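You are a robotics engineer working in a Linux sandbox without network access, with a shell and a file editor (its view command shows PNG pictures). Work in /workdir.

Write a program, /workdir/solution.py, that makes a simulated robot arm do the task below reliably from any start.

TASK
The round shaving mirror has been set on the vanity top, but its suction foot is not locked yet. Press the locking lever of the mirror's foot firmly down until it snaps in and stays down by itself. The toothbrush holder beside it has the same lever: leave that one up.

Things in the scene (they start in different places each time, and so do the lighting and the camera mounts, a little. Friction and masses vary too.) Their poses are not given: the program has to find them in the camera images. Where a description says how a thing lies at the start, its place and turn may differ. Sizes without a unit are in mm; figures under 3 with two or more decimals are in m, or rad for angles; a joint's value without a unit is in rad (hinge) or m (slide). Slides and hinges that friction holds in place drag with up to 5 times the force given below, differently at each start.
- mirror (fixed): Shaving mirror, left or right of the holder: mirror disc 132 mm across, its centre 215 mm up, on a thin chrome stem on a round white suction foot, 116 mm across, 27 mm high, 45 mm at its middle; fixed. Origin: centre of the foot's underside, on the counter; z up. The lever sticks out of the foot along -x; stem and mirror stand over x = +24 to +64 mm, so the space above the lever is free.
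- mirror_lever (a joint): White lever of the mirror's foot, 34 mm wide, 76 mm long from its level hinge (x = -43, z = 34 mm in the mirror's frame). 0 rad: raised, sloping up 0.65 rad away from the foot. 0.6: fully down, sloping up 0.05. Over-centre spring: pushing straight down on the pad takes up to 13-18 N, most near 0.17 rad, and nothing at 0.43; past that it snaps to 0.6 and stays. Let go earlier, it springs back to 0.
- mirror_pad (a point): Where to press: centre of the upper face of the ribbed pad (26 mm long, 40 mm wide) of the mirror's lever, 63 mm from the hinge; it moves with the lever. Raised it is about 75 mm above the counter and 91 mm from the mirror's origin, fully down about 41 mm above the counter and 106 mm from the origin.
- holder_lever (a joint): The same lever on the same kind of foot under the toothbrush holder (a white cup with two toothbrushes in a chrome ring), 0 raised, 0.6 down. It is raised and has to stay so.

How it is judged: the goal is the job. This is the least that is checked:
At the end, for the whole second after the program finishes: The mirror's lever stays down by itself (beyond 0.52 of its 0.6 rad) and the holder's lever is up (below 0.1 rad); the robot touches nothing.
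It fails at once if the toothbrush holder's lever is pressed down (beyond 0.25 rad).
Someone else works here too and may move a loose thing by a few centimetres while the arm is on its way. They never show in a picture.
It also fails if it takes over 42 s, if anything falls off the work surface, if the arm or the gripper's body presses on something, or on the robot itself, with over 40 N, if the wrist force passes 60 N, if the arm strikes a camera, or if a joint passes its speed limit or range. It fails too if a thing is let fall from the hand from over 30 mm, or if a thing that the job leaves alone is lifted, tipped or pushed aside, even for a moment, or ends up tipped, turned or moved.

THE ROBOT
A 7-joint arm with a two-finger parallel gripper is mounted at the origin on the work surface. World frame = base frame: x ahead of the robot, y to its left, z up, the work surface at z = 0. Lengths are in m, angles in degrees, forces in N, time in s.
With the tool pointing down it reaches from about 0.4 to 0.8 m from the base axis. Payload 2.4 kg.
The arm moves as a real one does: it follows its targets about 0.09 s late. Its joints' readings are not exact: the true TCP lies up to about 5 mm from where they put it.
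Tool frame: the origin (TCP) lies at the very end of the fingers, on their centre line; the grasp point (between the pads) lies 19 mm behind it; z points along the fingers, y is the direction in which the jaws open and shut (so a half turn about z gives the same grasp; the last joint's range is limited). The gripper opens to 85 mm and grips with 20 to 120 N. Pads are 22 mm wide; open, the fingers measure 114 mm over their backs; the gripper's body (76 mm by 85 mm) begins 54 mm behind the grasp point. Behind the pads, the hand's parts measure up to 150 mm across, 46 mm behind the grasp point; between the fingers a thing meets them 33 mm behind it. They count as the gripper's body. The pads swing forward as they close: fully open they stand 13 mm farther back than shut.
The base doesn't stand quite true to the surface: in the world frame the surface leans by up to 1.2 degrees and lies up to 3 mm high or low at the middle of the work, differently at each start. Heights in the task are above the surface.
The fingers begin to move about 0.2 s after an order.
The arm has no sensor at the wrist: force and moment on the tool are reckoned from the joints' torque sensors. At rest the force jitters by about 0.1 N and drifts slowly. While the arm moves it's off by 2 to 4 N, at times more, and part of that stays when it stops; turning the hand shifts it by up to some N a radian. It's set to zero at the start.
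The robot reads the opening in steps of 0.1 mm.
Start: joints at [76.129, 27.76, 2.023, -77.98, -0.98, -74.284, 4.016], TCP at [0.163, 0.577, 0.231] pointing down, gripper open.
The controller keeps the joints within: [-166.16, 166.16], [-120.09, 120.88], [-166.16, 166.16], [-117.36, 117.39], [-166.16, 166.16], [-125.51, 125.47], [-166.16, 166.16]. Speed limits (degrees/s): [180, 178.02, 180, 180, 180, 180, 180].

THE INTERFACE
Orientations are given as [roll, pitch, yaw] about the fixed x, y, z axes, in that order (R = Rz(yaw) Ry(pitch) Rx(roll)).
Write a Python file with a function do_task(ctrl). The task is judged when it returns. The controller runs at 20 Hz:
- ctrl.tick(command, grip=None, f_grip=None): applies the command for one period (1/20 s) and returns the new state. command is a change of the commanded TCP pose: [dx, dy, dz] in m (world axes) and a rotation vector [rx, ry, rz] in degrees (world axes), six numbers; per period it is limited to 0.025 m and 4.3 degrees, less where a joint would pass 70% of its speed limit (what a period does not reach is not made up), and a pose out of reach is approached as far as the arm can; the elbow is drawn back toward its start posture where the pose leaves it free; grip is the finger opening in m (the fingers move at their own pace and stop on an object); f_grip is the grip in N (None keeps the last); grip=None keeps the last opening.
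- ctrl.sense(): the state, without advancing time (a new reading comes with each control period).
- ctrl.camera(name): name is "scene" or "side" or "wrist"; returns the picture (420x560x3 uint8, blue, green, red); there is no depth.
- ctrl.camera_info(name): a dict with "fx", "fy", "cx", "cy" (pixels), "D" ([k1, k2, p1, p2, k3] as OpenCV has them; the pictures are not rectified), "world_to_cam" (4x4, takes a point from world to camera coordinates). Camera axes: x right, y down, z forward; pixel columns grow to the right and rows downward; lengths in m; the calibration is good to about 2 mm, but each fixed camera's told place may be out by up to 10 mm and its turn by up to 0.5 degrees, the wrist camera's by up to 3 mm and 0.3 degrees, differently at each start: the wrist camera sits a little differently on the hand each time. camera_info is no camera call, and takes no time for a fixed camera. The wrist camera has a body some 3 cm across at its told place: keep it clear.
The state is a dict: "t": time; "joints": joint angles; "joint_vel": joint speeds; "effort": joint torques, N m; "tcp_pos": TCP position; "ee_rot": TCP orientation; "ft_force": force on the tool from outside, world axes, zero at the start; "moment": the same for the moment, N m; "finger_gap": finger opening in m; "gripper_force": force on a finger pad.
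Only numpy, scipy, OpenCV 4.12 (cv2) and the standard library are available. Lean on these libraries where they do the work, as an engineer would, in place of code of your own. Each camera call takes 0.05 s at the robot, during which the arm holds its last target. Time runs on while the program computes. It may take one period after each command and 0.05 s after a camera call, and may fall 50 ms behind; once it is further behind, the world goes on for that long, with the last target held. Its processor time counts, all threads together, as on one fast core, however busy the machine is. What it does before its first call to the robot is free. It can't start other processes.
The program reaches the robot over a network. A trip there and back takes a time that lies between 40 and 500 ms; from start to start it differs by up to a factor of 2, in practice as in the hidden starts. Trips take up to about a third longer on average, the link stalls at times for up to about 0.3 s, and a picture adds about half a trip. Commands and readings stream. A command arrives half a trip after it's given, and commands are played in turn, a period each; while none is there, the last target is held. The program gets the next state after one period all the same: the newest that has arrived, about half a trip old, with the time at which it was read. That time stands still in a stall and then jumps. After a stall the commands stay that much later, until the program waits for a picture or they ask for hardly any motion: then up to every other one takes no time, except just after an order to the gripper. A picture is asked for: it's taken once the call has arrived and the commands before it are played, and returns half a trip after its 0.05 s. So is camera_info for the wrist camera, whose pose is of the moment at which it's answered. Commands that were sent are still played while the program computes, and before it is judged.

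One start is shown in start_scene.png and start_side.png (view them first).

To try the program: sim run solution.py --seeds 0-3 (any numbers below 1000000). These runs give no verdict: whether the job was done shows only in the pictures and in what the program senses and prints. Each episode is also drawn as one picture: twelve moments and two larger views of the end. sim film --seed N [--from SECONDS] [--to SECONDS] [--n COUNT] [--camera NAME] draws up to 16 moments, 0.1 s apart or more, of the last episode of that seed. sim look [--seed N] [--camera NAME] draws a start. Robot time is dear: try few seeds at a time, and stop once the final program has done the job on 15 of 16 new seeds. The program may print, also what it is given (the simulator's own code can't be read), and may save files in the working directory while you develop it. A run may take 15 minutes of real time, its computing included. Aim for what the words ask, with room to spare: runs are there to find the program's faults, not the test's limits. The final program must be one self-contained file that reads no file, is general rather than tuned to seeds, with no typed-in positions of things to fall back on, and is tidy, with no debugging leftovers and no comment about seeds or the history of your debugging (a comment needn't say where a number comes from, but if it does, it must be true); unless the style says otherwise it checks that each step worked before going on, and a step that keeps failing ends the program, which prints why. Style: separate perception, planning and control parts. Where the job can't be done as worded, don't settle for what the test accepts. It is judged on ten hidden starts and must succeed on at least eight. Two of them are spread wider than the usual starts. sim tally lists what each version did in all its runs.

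View /workdir/start_scene.png

View /workdir/start_side.png

```bash
cd /workdir; ls -la; sim --help; sim run --help; sim look --help; sim film --help; nproc; python3 -c "import cv2,scipy;print(cv2.__version__,scipy.__version__)"
```

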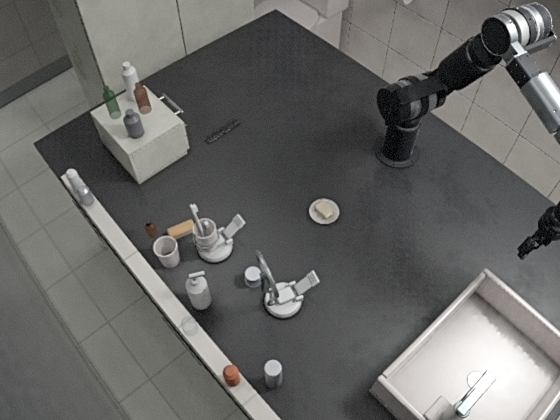

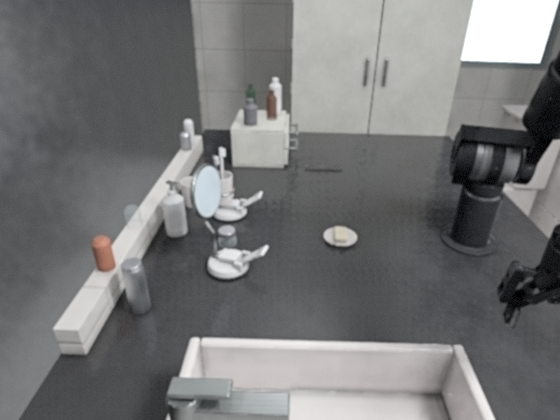

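```text
total 632
drwxr-xr-x  3 agent agent   4096 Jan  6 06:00 .
drwxr-xr-x 23 root  root    4096 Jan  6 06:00 ..
drwxr-xr-x  2 agent agent   4096 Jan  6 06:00 pics
-rw-r--r--  1 agent agent 354266 Jan  1  1970 start_scene.png
-rw-r--r--  1 agent agent 276217 Jan  1  1970 start_side.png
usage: sim [-h] {run,look,film,tally} ...

positional arguments:
  {run,look,film,tally}

options:
  -h, --help            show this help message and exit
usage: sim run [-h] [--seeds SEEDS] [--film] program

positional arguments:
  program

options:
  -h, --help     show this help message and exit
  --seeds SEEDS
  --film
usage: sim look [-h] [--seed SEED] [--camera CAMERA]

options:
  -h, --help       show this help message and exit
  --seed SEED
  --camera CAMERA
usage: sim film [-h] [--seed SEED] [--from START] [--to STOP] [--n N]
                [--camera CAMERA]

options:
  -h, --help       show this help message and exit
  --seed SEED
  --from START
  --to STOP
  --n N
  --camera CAMERA
4
4.12.0 1.16.1
```

```bash
cd /workdir; for s in 0 1 2 3 4 5; do sim look --seed $s; done; sim look --seed 0 --camera wrist; ls pics; sim tally
```

```text
picture: /workdir/pics/look_1.png
picture: /workdir/pics/look_2.png
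picture: /workdir/pics/look_3.png
picture: /workdir/pics/look_4.png
picture: /workdir/pics/look_5.png
picture: /workdir/pics/look_6.png
picture: /workdir/pics/look_7.png
look_1.png
look_2.png
look_3.png
look_4.png
look_5.png
look_6.png
look_7.png
no runs yet
```

```bash
cd /workdir; python3 -c "
import cv2,numpy as np
im=[cv2.imread(f'pics/look_{i}.png') for i in range(1,8)]
print([i.shape for i in im])
"
```

View /workdir/pics/look_2.png

View /workdir/pics/look_7.png

```text
[(420, 560, 3), (420, 560, 3), (420, 560, 3), (420, 560, 3), (420, 560, 3), (420, 560, 3), (420, 560, 3)]
```

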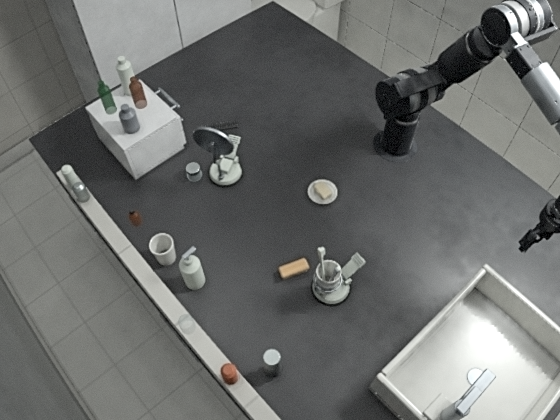

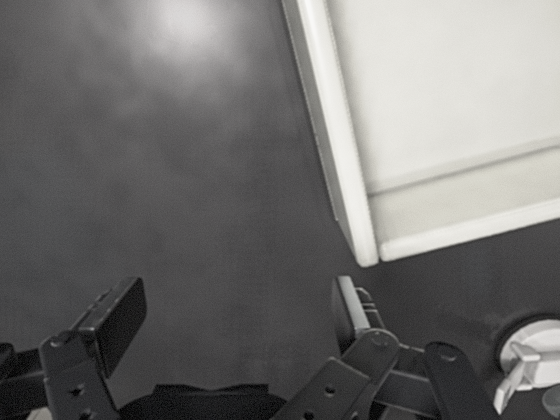

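```bash
cd /workdir; python3 -c "
import cv2,numpy as np
im=[cv2.imread(f'pics/look_{i}.png') for i in range(1,7)]
cv2.imwrite('m.png',np.vstack([np.hstack(im[:3]),np.hstack(im[3:])]))
"
mkdir -p data
cat > probe0.py <<'E'
import numpy as np, cv2
def do_task(ctrl):
    np.set_printoptions(precision=4,suppress=True)
    print(ctrl.sense())
    for n in ("scene","side","wrist"):
        i=ctrl.camera_info(n); print(n,i, np.linalg.inv(i['world_to_cam']), ctrl.sense()['t'])
        ctrl.camera(n); print(ctrl.sense()['t'])
    for k in range(10): print(ctrl.tick([0]*6)['t'])
E
sim run probe0.py --seeds 0
```

View /workdir/m.png

```text
seed 0: ran (2.63 s)
  peaks (forces smoothed over 0.04 s; joint_speed as a share of its limit): {'wrist_N': 0.02, 'joint_speed': 0.0}
  printed:
    {'t': 0.0, 'joints': array([ 76.1288,  27.819 ,   2.0275, -77.9825,  -0.9747, -74.2844,
             4.0171]), 'joint_vel': array([-0.1059, -0.0453, -0.0968, -0.0155,  0.0553,  0.2382,  0.0222]), 'effort': array([ -0.1257, -35.6234,  -1.6344,  16.5166,  -0.6172,  -0.0351,
             0.0695]), 'tcp_pos': array([0.1633, 0.5773, 0.2306]), 'ee_rot': array([-179.9967,    0.0693,   74.205 ]), 'ft_force': array([0., 0., 0.]), 'moment': array([-0.002 , -0.0013, -0.0031]), 'gripper_force': 0.0, 'finger_gap': 0.085347}
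    scene {'fx': 498.31054261659233, 'fy': 498.31054261659233, 'cx': 275.8515194219372, 'cy': 214.1065010635113, 'D': array([-0.1806,  0.    ,  0.    ,  0.    ,  0.    ]), 'world_to_cam': array([[-0.7266,  0.6868,  0.0174,  0.3878],
           [ 0.574 ,  0.6208, -0.5341, -0.2347],
           [-0.3776, -0.3781, -0.8453,  1.7551],
           [ 0.    ,  0.    ,  0.    ,  1.    ]])} [[-0.7266  0.574  -0.3776  1.0792]
     [ 0.6868  0.6208 -0.3781  0.5429]
     [ 0.0174 -0.5341 -0.8453  1.3515]
     [ 0.      0.      0.      1.    ]] 0.0
    0.1583
    side {'fx': 396.5134464059306, 'fy': 396.5134464059306, 'cx': 290.99814348274765, 'cy': 204.04268101561166, 'D': array([-0.0125,  0.    ,  0.    ,  0.    ,  0.    ]), 'world_to_cam': array([[-1.    , -0.0002, -0.0004,  0.5232],
           [ 0.0002,  0.5117, -0.8591,  0.0761],
           [ 0.0003, -0.8591, -0.5117,  1.1659],
           [ 0.    ,  0.    ,  0.    ,  1.    ]])} [[-1.      0.0002  0.0003  0.5228]
     [-0.0002  0.5117 -0.8591  0.9628]
     [-0.0004 -0.8591 -0.5117  0.6622]
     [ 0.      0.      0.      1.    ]] 0.1583
    0.375
    wrist {'fx': 324.29322953940886, 'fy': 324.29322953940886, 'cx': 278.9144186192015, 'cy': 209.66864595467254, 'D': array([-0.0128,  0.    ,  0.    ,  0.    ,  0.    ]), 'world_to_cam': array([[ 0.9622, -0.2722,  0.0003, -0.0197],
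           [-0.2579, -0.9114,  0.3207,  0.527 ],
           [-0.087 , -0.3086, -0.9472,  0.5733],
           [ 0.    ,  0.    ,  0.    ,  1.    ]])} [[ 0.9622 -0.2579 -0.087   0.2048]
     [-0.2722 -0.9114 -0.3086  0.6519]
     [ 0.0003  0.3207 -0.9472  0.3741]
     [ 0.      0.      0.      1.    ]] 0.4833
    0.6917
    0.7167
    0.8
    0.85
    0.9
    0.95
    1.0
    1.0333
    1.0917
    1.1417
    1.2
seed 0 drawn, picture: /workdir/pics/film_1_0.png
1 run
```

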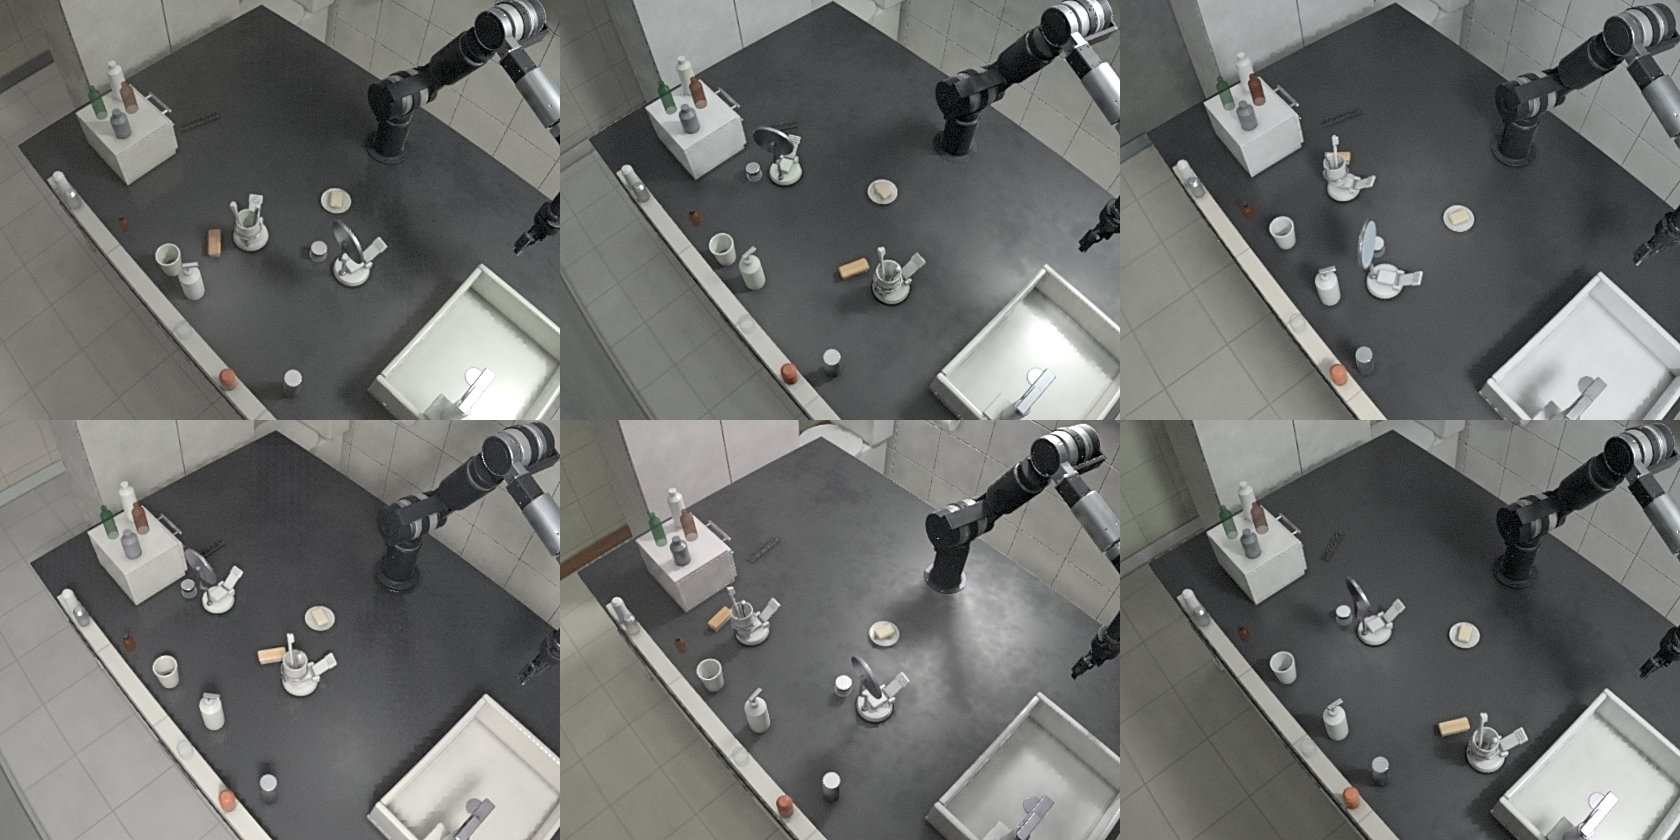

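```bash
cd /workdir; cat > probe1.py <<'E'
import numpy as np, cv2, pickle, time
from scipy.spatial.transform import Rotation as Ro
def do_task(ctrl):
    np.set_printoptions(precision=4,suppress=True)
    s=ctrl.sense()
    cur=[s['tcp_pos'].copy(),Ro.from_euler('xyz',s['ee_rot'],degrees=True)]
    out=[]
    def snap(n):
        im=ctrl.camera(n); i=ctrl.camera_info(n); out.append((n,im,i,ctrl.sense())); print(n,ctrl.sense()['t'],ctrl.sense()['joints'],ctrl.sense()['ft_force'])
    def go(p,yaw,T,grip=None):
        R=Ro.from_euler('xyz',[180,0,yaw],degrees=True)
        dp=np.array(p)-cur[0]; dr=(R*cur[1].inv()).as_rotvec(degrees=True)
        n=int(T*20); u=np.linspace(0,1,n+1); u=np.diff(u*u*(3-2*u))
        for k in u: ctrl.tick(np.r_[dp*k,dr*k],grip=grip)
        for k in range(8): ctrl.tick([0]*6)
        cur[:]=[np.array(p),R]
    snap('scene');snap('side')
    i=out[0][2]; K=np.array([[i['fx'],0,i['cx']],[0,i['fy'],i['cy']],[0,0,1]]); T=np.linalg.inv(i['world_to_cam'])
    def bp(u,v,z):
        d=T[:3,:3]@np.r_[cv2.undistortPoints(np.array([[[u,v]]],float),K,i['D']).ravel(),1]
        return T[:3,3]+d*(z-T[2,3])/d[2]
    m=bp(352,270,.02);pm=bp(379,245,.075);h=bp(251,237,.02);ph=bp(256,202,.075)
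    print(m,pm,h,ph)
    go([.2,.5,.38],74,1.2,0.0)
    go([.42,.25,.38],90,1.8); snap('wrist')
    go([pm[0],pm[1],.36],90,1.2); snap('wrist')
    go([pm[0]-.02,pm[1],.2],110,1.5); snap('wrist')
    go([pm[0]-.02,pm[1],.13],110,1.); snap('wrist');snap('side');snap('scene')
    go([pm[0]-.05,pm[1],.33],110,1.5)
    go([ph[0],ph[1],.33],90,1.5); snap('wrist')
    go([ph[0]-.04,ph[1],.2],90,1.5); snap('wrist')
    pickle.dump(out,open('data/p1.pkl','wb'))
E
sim run probe1.py --seeds 0; python3 -c "
import pickle,cv2,numpy as np
o=pickle.load(open('data/p1.pkl','rb'))
im=[x[1] for x in o[1:]]
cv2.imwrite('m.png',np.vstack([np.hstack(im[k:k+3]) for k in (0,3,6)]))"
```

View /workdir/m.png

```text
seed 0: ran (18.69 s)
  peaks (forces smoothed over 0.04 s; joint_speed as a share of its limit): {'wrist_N': 1.13, 'joint_speed': 0.26}
  printed:
    scene 0.1583 [ 76.1291  27.8189   2.0264 -77.9806  -0.9751 -74.2833   4.0165] [-0.029  -0.0486 -0.0175]
    side 0.375 [ 76.1291  27.8191   2.0264 -77.9799  -0.9752 -74.2841   4.0163] [-0.0596 -0.2047  0.077 ]
    [0.4531 0.2446 0.02  ] [0.3594 0.2572 0.075 ] [ 0.5976 -0.044   0.02  ] [ 0.5236 -0.1015  0.075 ]
    wrist 4.5583 [ 41.1714  12.2009  -7.9604 -78.5135   1.7428 -89.3349 -56.6207] [-2.092   0.419  -0.8259]
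    wrist 6.5 [ 45.0048   5.6029  -5.4495 -88.8059   0.5767 -85.5886 -50.4441] [-1.5752  0.7834 -0.6589]
    wrist 8.7333 [  46.5859    9.3835   -5.3746 -108.1729    1.0501  -62.5037  -69.1858] [-4.3252 -0.4172  0.3152]
    wrist 10.4917 [  47.2338   14.9618   -6.338  -113.0015    2.1397  -52.1444  -70.1669] [-4.3887 -1.0923  0.9148]
    side 10.7 [  47.2337   14.9611   -6.3383 -113.0017    2.1407  -52.1442  -70.1675] [-4.3055 -1.0225  0.9842]
    scene 10.9167 [  47.2337   14.9613   -6.3375 -113.001     2.1394  -52.1442  -70.1674] [-4.3492 -1.0131  1.0207]
    wrist 15.05 [   4.1055   20.5288  -15.983   -75.9401    5.6508  -84.313  -101.4817] [-2.1397  0.1246 -0.6215]
    wrist 17.3417 [   0.6424   18.9485  -10.6989  -96.5163    3.8894  -64.9035 -101.1116] [-1.7844 -0.407  -0.7102]
seed 0 drawn, picture: /workdir/pics/film_2_0.png
1 run
```

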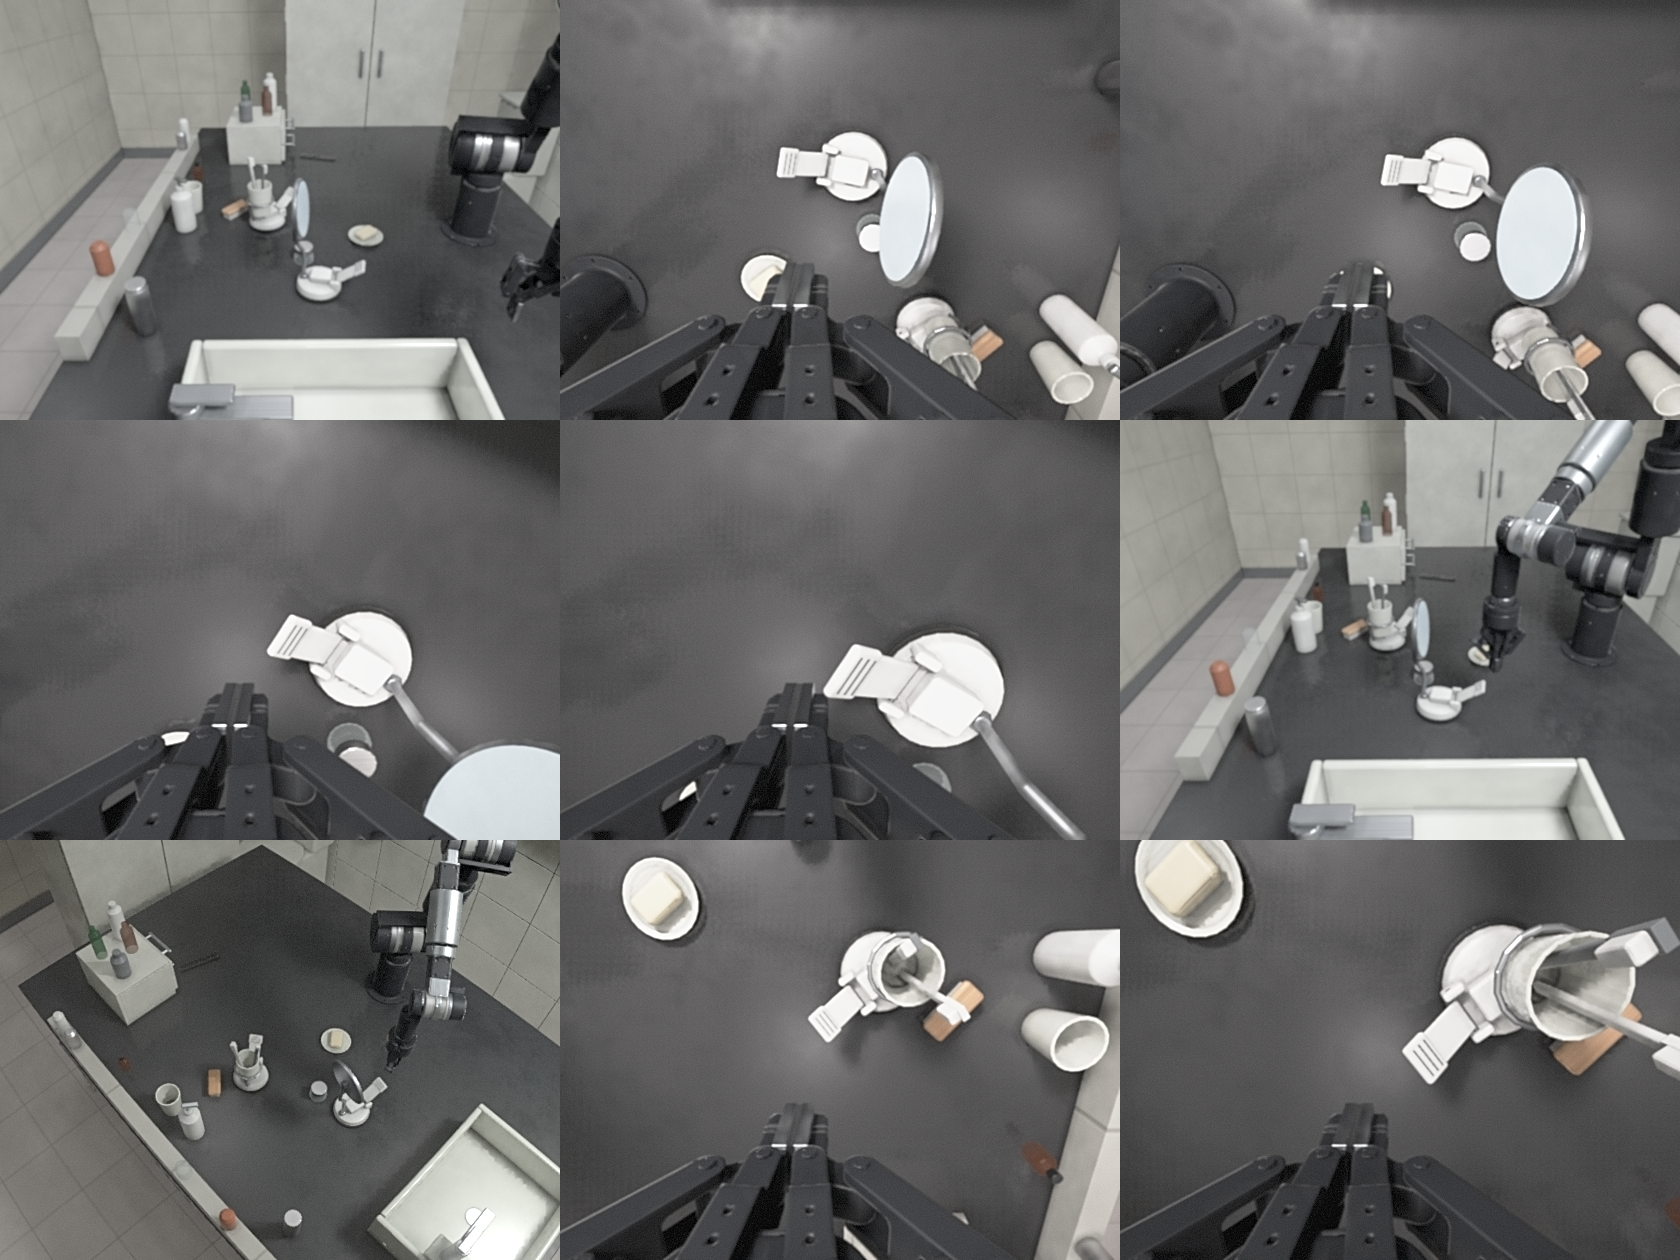

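```bash
cd /workdir; python3 -c "
import pickle,cv2,numpy as np
o=pickle.load(open('data/p1.pkl','rb'))
def c(k,x,y,w): return cv2.resize(o[k][1][y:y+w*3//4,x:x+w],(800,600),interpolation=cv2.INTER_CUBIC)
cv2.imwrite('m.png',np.vstack([np.hstack([c(5,240,180,240),c(9,260,60,280)]),np.hstack([c(0,200,170,200),c(1,210,150,210)])]))
for x in o:
  s=x[3];print(x[0],s['tcp_pos'],s['ee_rot'],s['finger_gap'])
  if x[0]=='wrist':
    from scipy.spatial.transform import Rotation as R
    T=np.eye(4);T[:3,:3]=R.from_euler('xyz',s['ee_rot'],degrees=True).as_matrix();T[:3,3]=s['tcp_pos']
    print(np.round(np.linalg.inv(x[2]['world_to_cam']@T),4)[:3])
"
```

View /workdir/m.png

```text
scene [0.16329849 0.577283   0.23062898] [-1.79997369e+02  6.61229185e-02  7.42051232e+01] 0.085347
side [0.1632995  0.5772833  0.23063156] [-1.79997530e+02  6.64482501e-02  7.42053533e+01] 0.085347
wrist [0.42020813 0.25042415 0.38075934] [ 1.79981592e+02 -9.05094899e-02  9.00259141e+01] 0.0
[[ 0.000e+00 -9.476e-01 -3.195e-01  8.290e-02]
 [ 1.000e+00 -1.000e-04  3.000e-04  1.960e-02]
 [-3.000e-04 -3.195e-01  9.476e-01 -1.435e-01]]
wrist [0.35944251 0.25741817 0.3605042 ] [-1.79993660e+02 -5.14971633e-02  9.00161271e+01] 0.0
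[[-0.000e+00 -9.476e-01 -3.196e-01  8.290e-02]
 [ 1.000e+00 -1.000e-04  3.000e-04  1.960e-02]
 [-3.000e-04 -3.196e-01  9.476e-01 -1.435e-01]]
wrist [0.33912622 0.25709692 0.20035175] [-1.79964912e+02 -4.68752100e-02  1.10018390e+02] 0.0
[[-0.000e+00 -9.476e-01 -3.196e-01  8.290e-02]
 [ 1.000e+00 -1.000e-04  3.000e-04  1.960e-02]
 [-3.000e-04 -3.196e-01  9.476e-01 -1.435e-01]]
wrist [0.33926707 0.25705112 0.13047271] [-1.79978939e+02 -5.19858350e-02  1.09997405e+02] 0.0
[[-0.000e+00 -9.476e-01 -3.196e-01  8.290e-02]
 [ 1.000e+00 -1.000e-04  3.000e-04  1.960e-02]
 [-3.000e-04 -3.196e-01  9.476e-01 -1.435e-01]]
side [0.33926533 0.25705189 0.13047566] [-1.79979266e+02 -5.29347470e-02  1.09996984e+02] 0.0
scene [0.33927175 0.25705777 0.13047854] [-1.79980034e+02 -5.23572116e-02  1.09998351e+02] 0.0
wrist [ 0.5234993  -0.10102508  0.3308793 ] [-1.79992655e+02 -8.46745218e-02  9.00427027e+01] 0.0
[[-0.000e+00 -9.476e-01 -3.196e-01  8.290e-02]
 [ 1.000e+00 -1.000e-04  3.000e-04  1.960e-02]
 [-3.000e-04 -3.196e-01  9.476e-01 -1.435e-01]]
wrist [ 0.48368616 -0.10141822  0.20057813] [-1.79999932e+02 -6.65806359e-02  9.00049931e+01] 0.0
[[-0.000e+00 -9.476e-01 -3.196e-01  8.290e-02]
 [ 1.000e+00 -1.000e-04  3.000e-04  1.960e-02]
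 [-3.000e-04 -3.196e-01  9.476e-01 -1.435e-01]]
```

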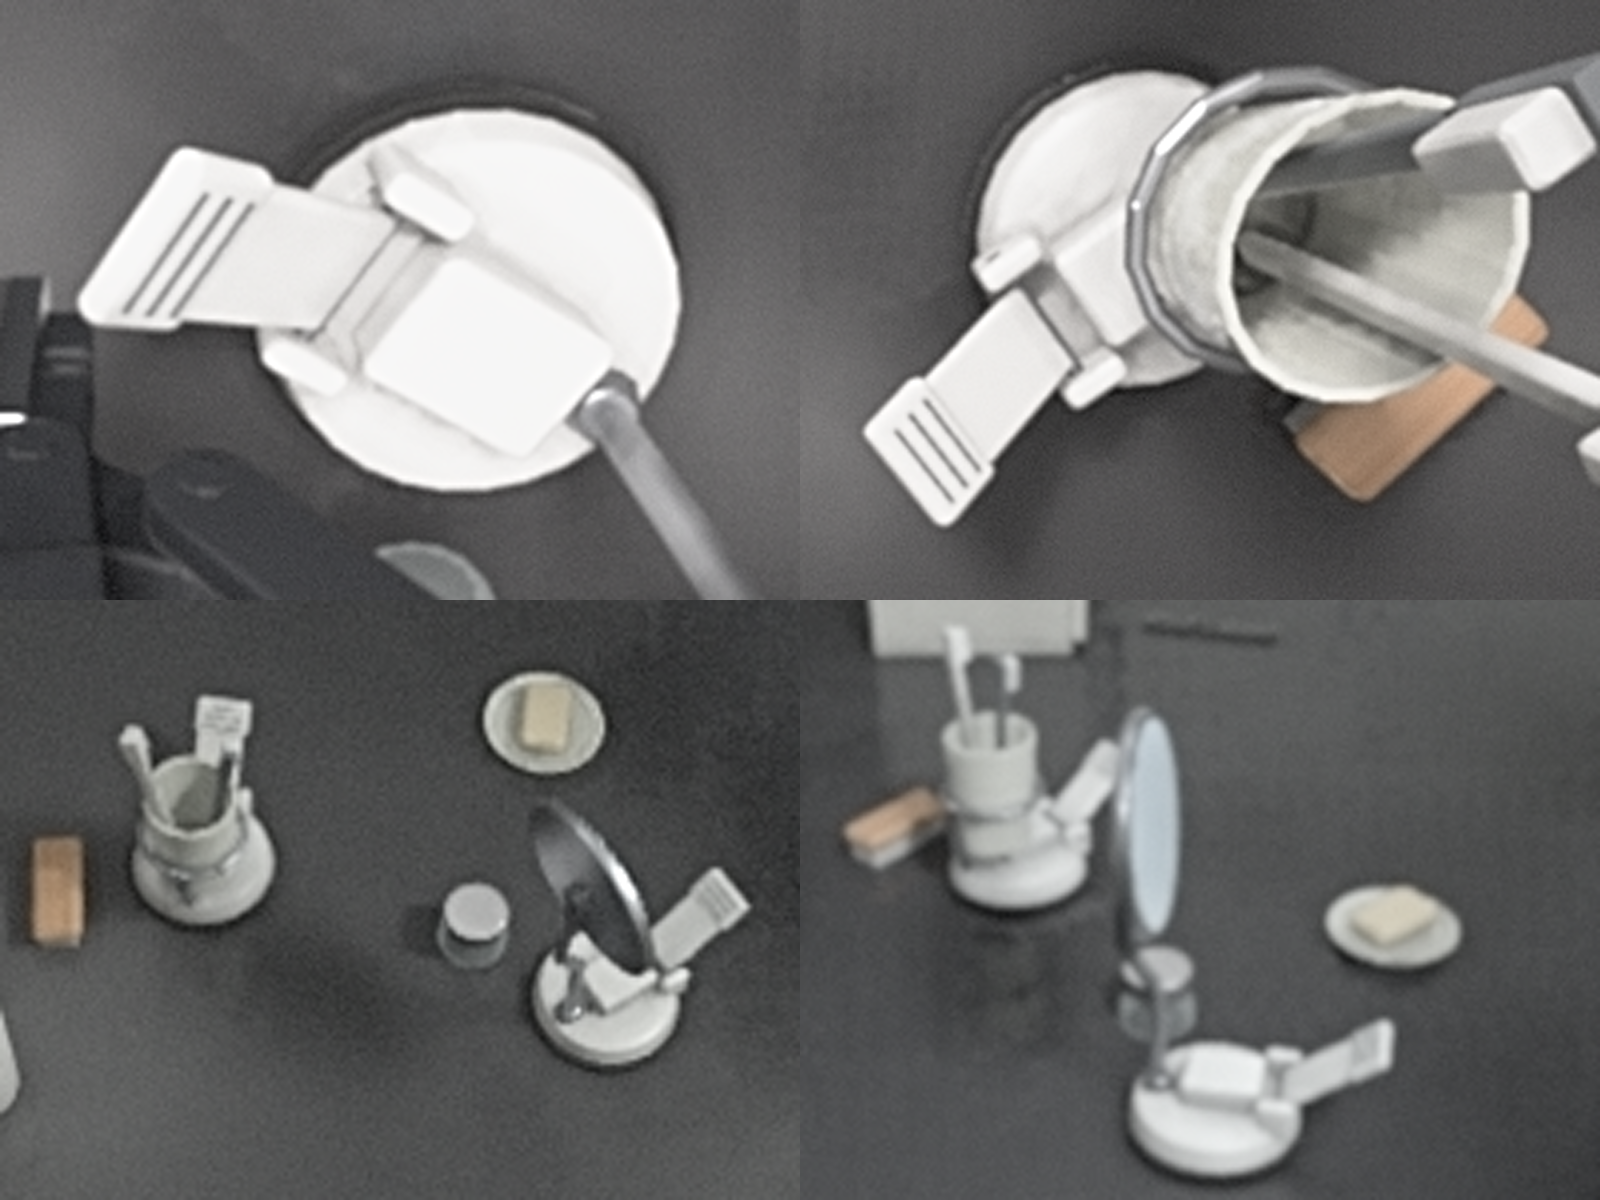

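```bash
cd /workdir; cat > probe2.py <<'E'
import pickle, hashlib
def do_task(ctrl):
    out=[(n,ctrl.camera(n),ctrl.camera_info(n)) for n in ('scene','side')]
    h=hashlib.md5(out[0][2]['world_to_cam'].tobytes()).hexdigest()[:6]
    pickle.dump(out,open(f'data/f_{h}.pkl','wb')); print('ID',h,ctrl.sense()['t'])
E
sim run probe2.py --seeds 0-19 > log2.txt; grep -E "^seed.*ran|ID" log2.txt | paste - - | awk '{gsub(":","",$2); print $2,$7,$8}' | tee ids.txt; while read s h t; do mv data/f_$h.pkl data/s$s.pkl; done < ids.txt
python3 -c "
import pickle,cv2,numpy as np
o=[pickle.load(open(f'data/s{s}.pkl','rb')) for s in range(20)]
a=[x[0][1][100:380,90:450] for x in o]; b=[x[1][1][90:370,100:460] for x in o]
cv2.imwrite('m.png',np.vstack([np.hstack(a[k:k+5]) for k in range(0,20,5)]))
cv2.imwrite('m2.png',np.vstack([np.hstack(b[k:k+5]) for k in range(0,20,5)]))"
```

View /workdir/m.png

View /workdir/m2.png

```text
0 s of
1 fd19b8 0.3667
2 498455 0.55
3 0c6b53 0.45
4 a14b43 0.4583
5 594d68 0.5083
6 c8cd93 0.4417
7 3db98e 0.4333
8 e092ca 0.5167
9 7ce2f0 0.3417
10 da0563 0.5167
11 20772c 0.5417
12 3c96f6 0.525
13 cfef0d 0.475
14 232565 0.4833
15 471806 0.525
16 91091a 0.4
17 97d2bf 0.4
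18 c62a1a 0.4583
19 7dd84c 0.4333
mv: cannot stat 'data/f_s.pkl': No such file or directory
Traceback (most recent call last):
  File "<string>", line 3, in <module>
    o=[pickle.load(open(f'data/s{s}.pkl','rb')) for s in range(20)]
                   ~~~~^^^^^^^^^^^^^^^^^^^^^^^
FileNotFoundError: [Errno 2] No such file or directory: 'data/s0.pkl'
```

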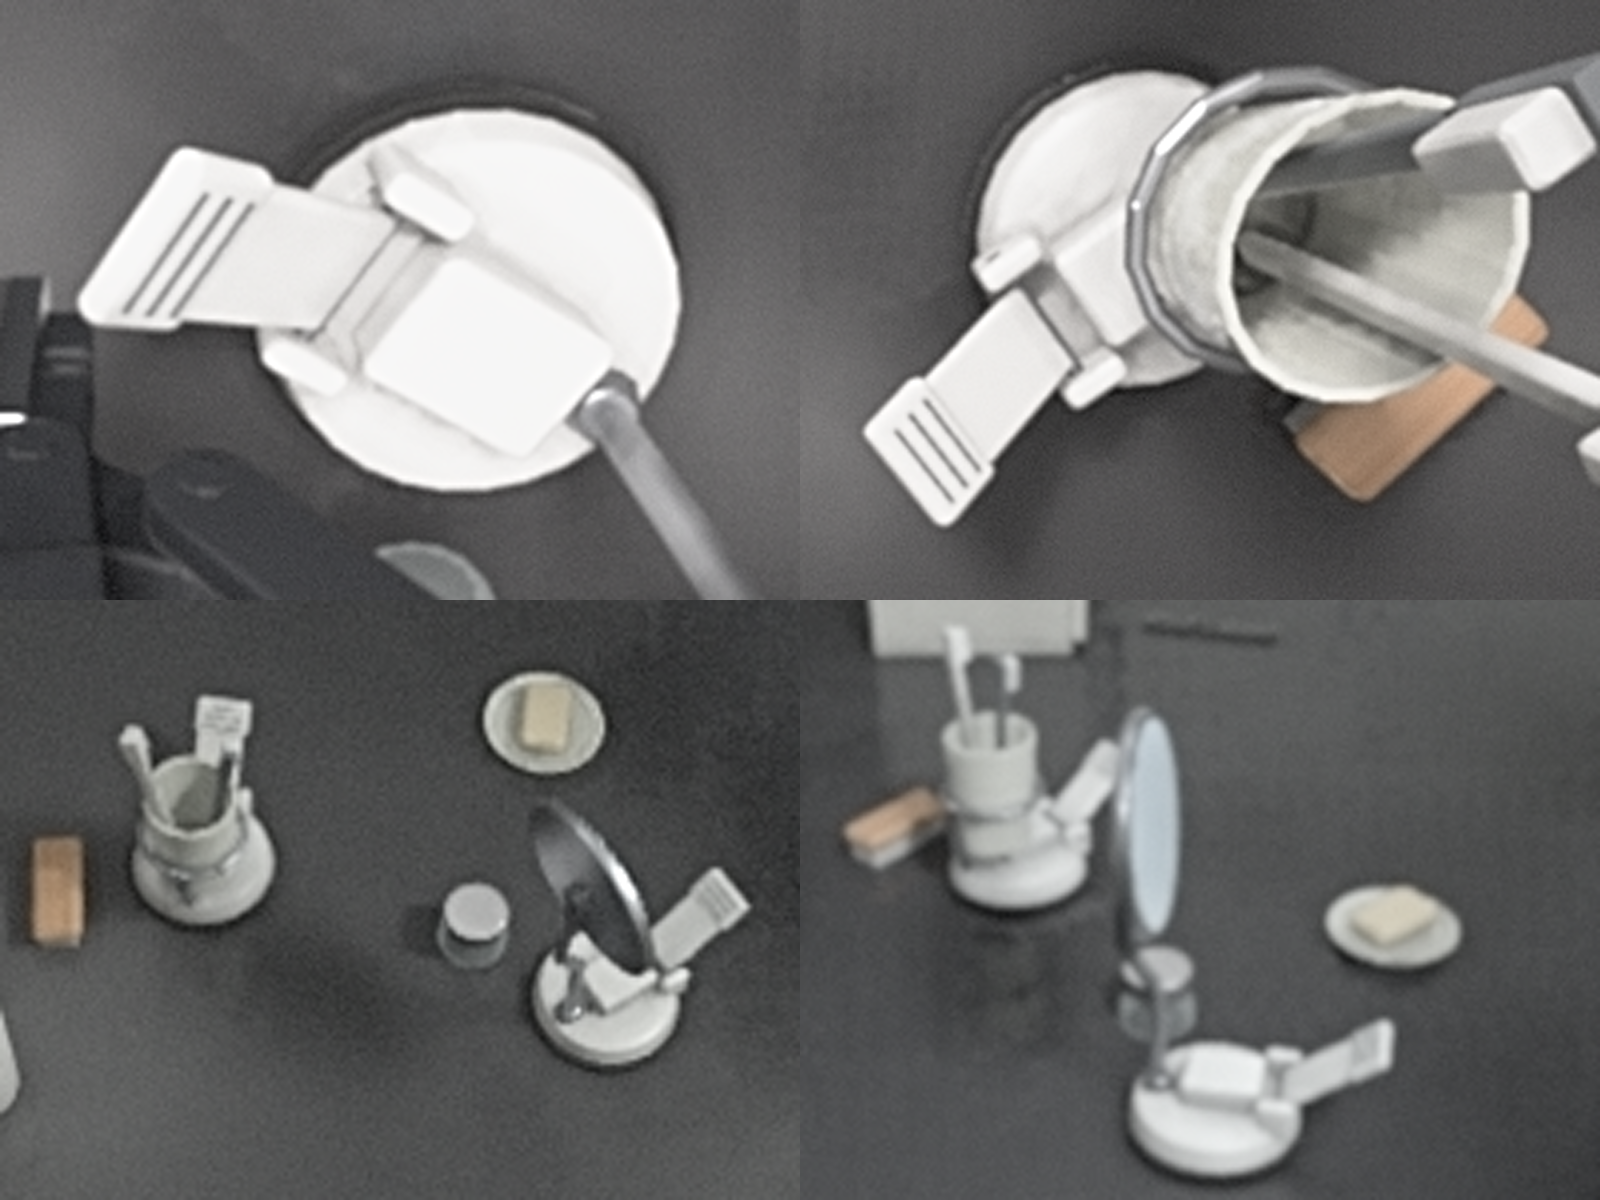

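```text
The path /workdir/m2.png does not exist. Please provide a valid path.
```

```bash
cd /workdir; head -8 log2.txt; ls data/f_*; mv data/f_*.pkl data/s0.pkl
python3 -c "
import pickle,cv2,numpy as np
o=[pickle.load(open(f'data/s{s}.pkl','rb')) for s in range(20)]
a=[x[0][1][100:380,90:450] for x in o]; b=[x[1][1][90:370,100:460] for x in o]
cv2.imwrite('m.png',np.vstack([np.hstack(a[k:k+5]) for k in range(0,20,5)]))
cv2.imwrite('m2.png',np.vstack([np.hstack(b[k:k+5]) for k in range(0,20,5)]))"
```

View /workdir/m.png

View /workdir/m2.png

```text
seed 0: ran (1.8 s, 0.07 s of it while the program computed)
  peaks (forces smoothed over 0.04 s; joint_speed as a share of its limit): {'wrist_N': 0.02, 'joint_speed': 0.0}
  printed:
    ID 05e022 0.45
seed 1: ran (1.74 s)
  peaks (forces smoothed over 0.04 s; joint_speed as a share of its limit): {'wrist_N': 0.03, 'joint_speed': 0.0}
  printed:
    ID fd19b8 0.3667
data/f_05e022.pkl
```

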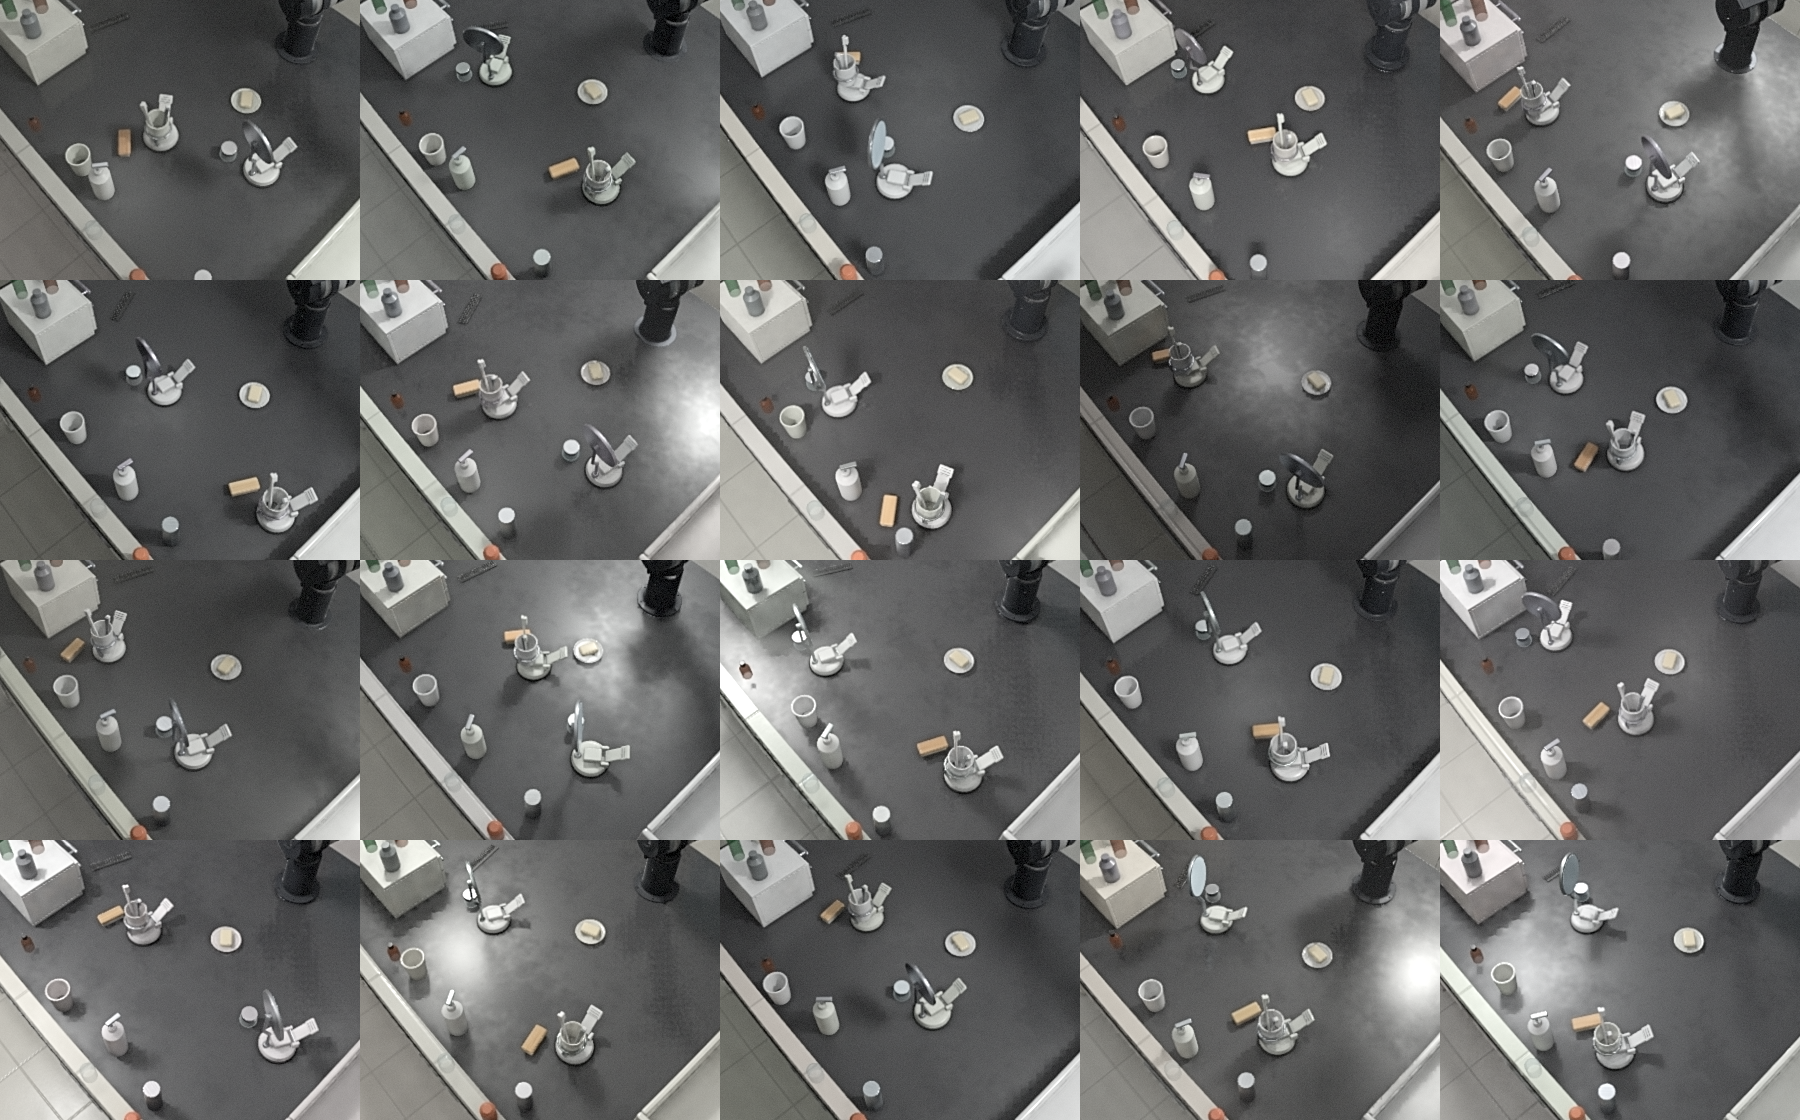

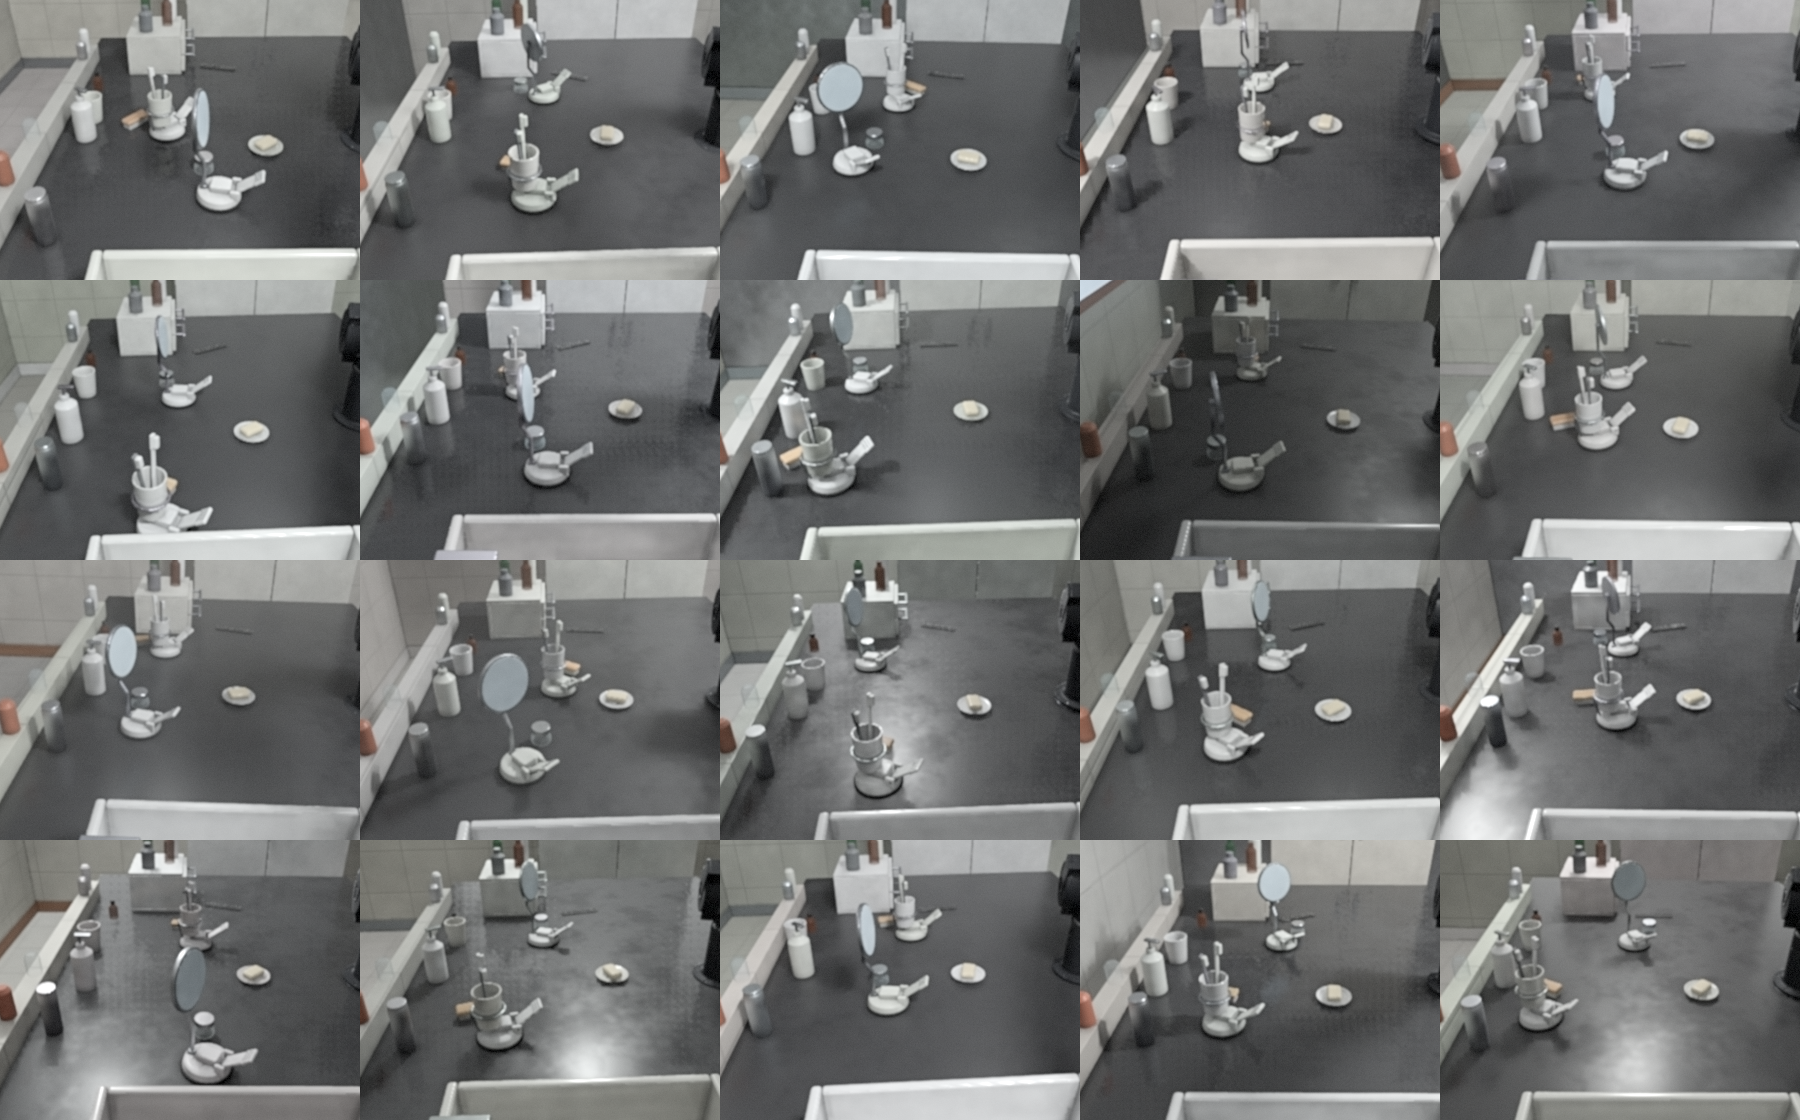

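```bash
cd /workdir; cat > meas.py <<'E'
import pickle,cv2,numpy as np
from scipy.optimize import least_squares
np.set_printoptions(precision=4,suppress=True)
o=pickle.load(open('data/p1.pkl','rb'))
def K(i): return np.array([[i['fx'],0,i['cx']],[0,i['fy'],i['cy']],[0,0,1]])
def proj(k,P):
    i=o[k][2];T=i['world_to_cam']
    return cv2.projectPoints(np.array(P,float).reshape(-1,3),cv2.Rodrigues(T[:3,:3])[0],T[:3,3],K(i),i['D'])[0].reshape(-1,2)
def tri(obs):
    r=least_squares(lambda p:np.concatenate([proj(k,p)[0]-uv for k,uv in obs]),[.45,.1,.05]);return r.x,r.fun
# plan views at several heights
def plan(k,c,yaw,z):
    s=np.arange(-.14,.1,.0004);t=np.arange(.08,-.08,-.0004);X,Y=np.meshgrid(s,t)
    P=np.stack([c[0]+X*np.cos(yaw)-Y*np.sin(yaw),c[1]+X*np.sin(yaw)+Y*np.cos(yaw),X*0+z],-1)
    m=proj(k,P).reshape(*X.shape,2).astype(np.float32)
    im=cv2.remap(o[k][1],m,None,cv2.INTER_CUBIC)
    for x in range(0,600,50): cv2.line(im,(x,0),(x,400),(0,0,255) if x==350 else (0,160,0),1)
    for y in range(0,400,50): cv2.line(im,(0,y),(600,y),(0,0,255) if y==200 else (0,160,0),1)
    return im[:400,:600]
# foot circle
obs=[]
for k,seed in ((2,(300,150)),(3,(345,150)),(4,(370,205)),(5,(400,230))):
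    g=cv2.cvtColor(o[k][1],cv2.COLOR_BGR2GRAY);b=cv2.resize(g,None,fx=4,fy=4,interpolation=cv2.INTER_CUBIC)>160
    n,l=cv2.connectedComponents(b.astype(np.uint8));c=cv2.findContours((l==l[seed[1]*4,seed[0]*4]).astype(np.uint8),0,1)[0]
    obs.append((k,(max(c,key=len).reshape(-1,2)+.5)/4-.5))
def bp(k,uv,z):
    i=o[k][2];T=np.linalg.inv(i['world_to_cam']);d=np.c_[cv2.undistortPoints(np.array(uv,float).reshape(-1,1,2),K(i),i['D']).reshape(-1,2),np.ones(len(uv))]@T[:3,:3].T
    return T[:3,3]+d*((z-T[2,3])/d[:,2:])
r=least_squares(lambda p:np.concatenate([np.linalg.norm(bp(k,c,p[2])[:,:2]-p[:2],axis=1)-p[3] for k,c in obs]),[.453,.245,.015,.052],loss='cauchy',f_scale=.0005);print(r.x)
c=r.x
print(bp(5,[[296,194],[263.5,274]],.083))
a=bp(5,[[296,194],[263.5,274]],.083).mean(0); yaw=np.arctan2(c[1]-a[1],c[0]-a[0]);print(yaw)
cv2.imwrite('m.png',np.vstack([np.hstack([plan(k,c,yaw,z) for z in (.015,.045,.075)]) for k in (3,5)]))
E
python3 meas.py
```

View /workdir/m.png

```text
[0.4588 0.2376 0.0276 0.0545]
[[0.3577 0.2943 0.083 ]
 [0.3572 0.2352 0.083 ]]
-0.26104117290305134
```

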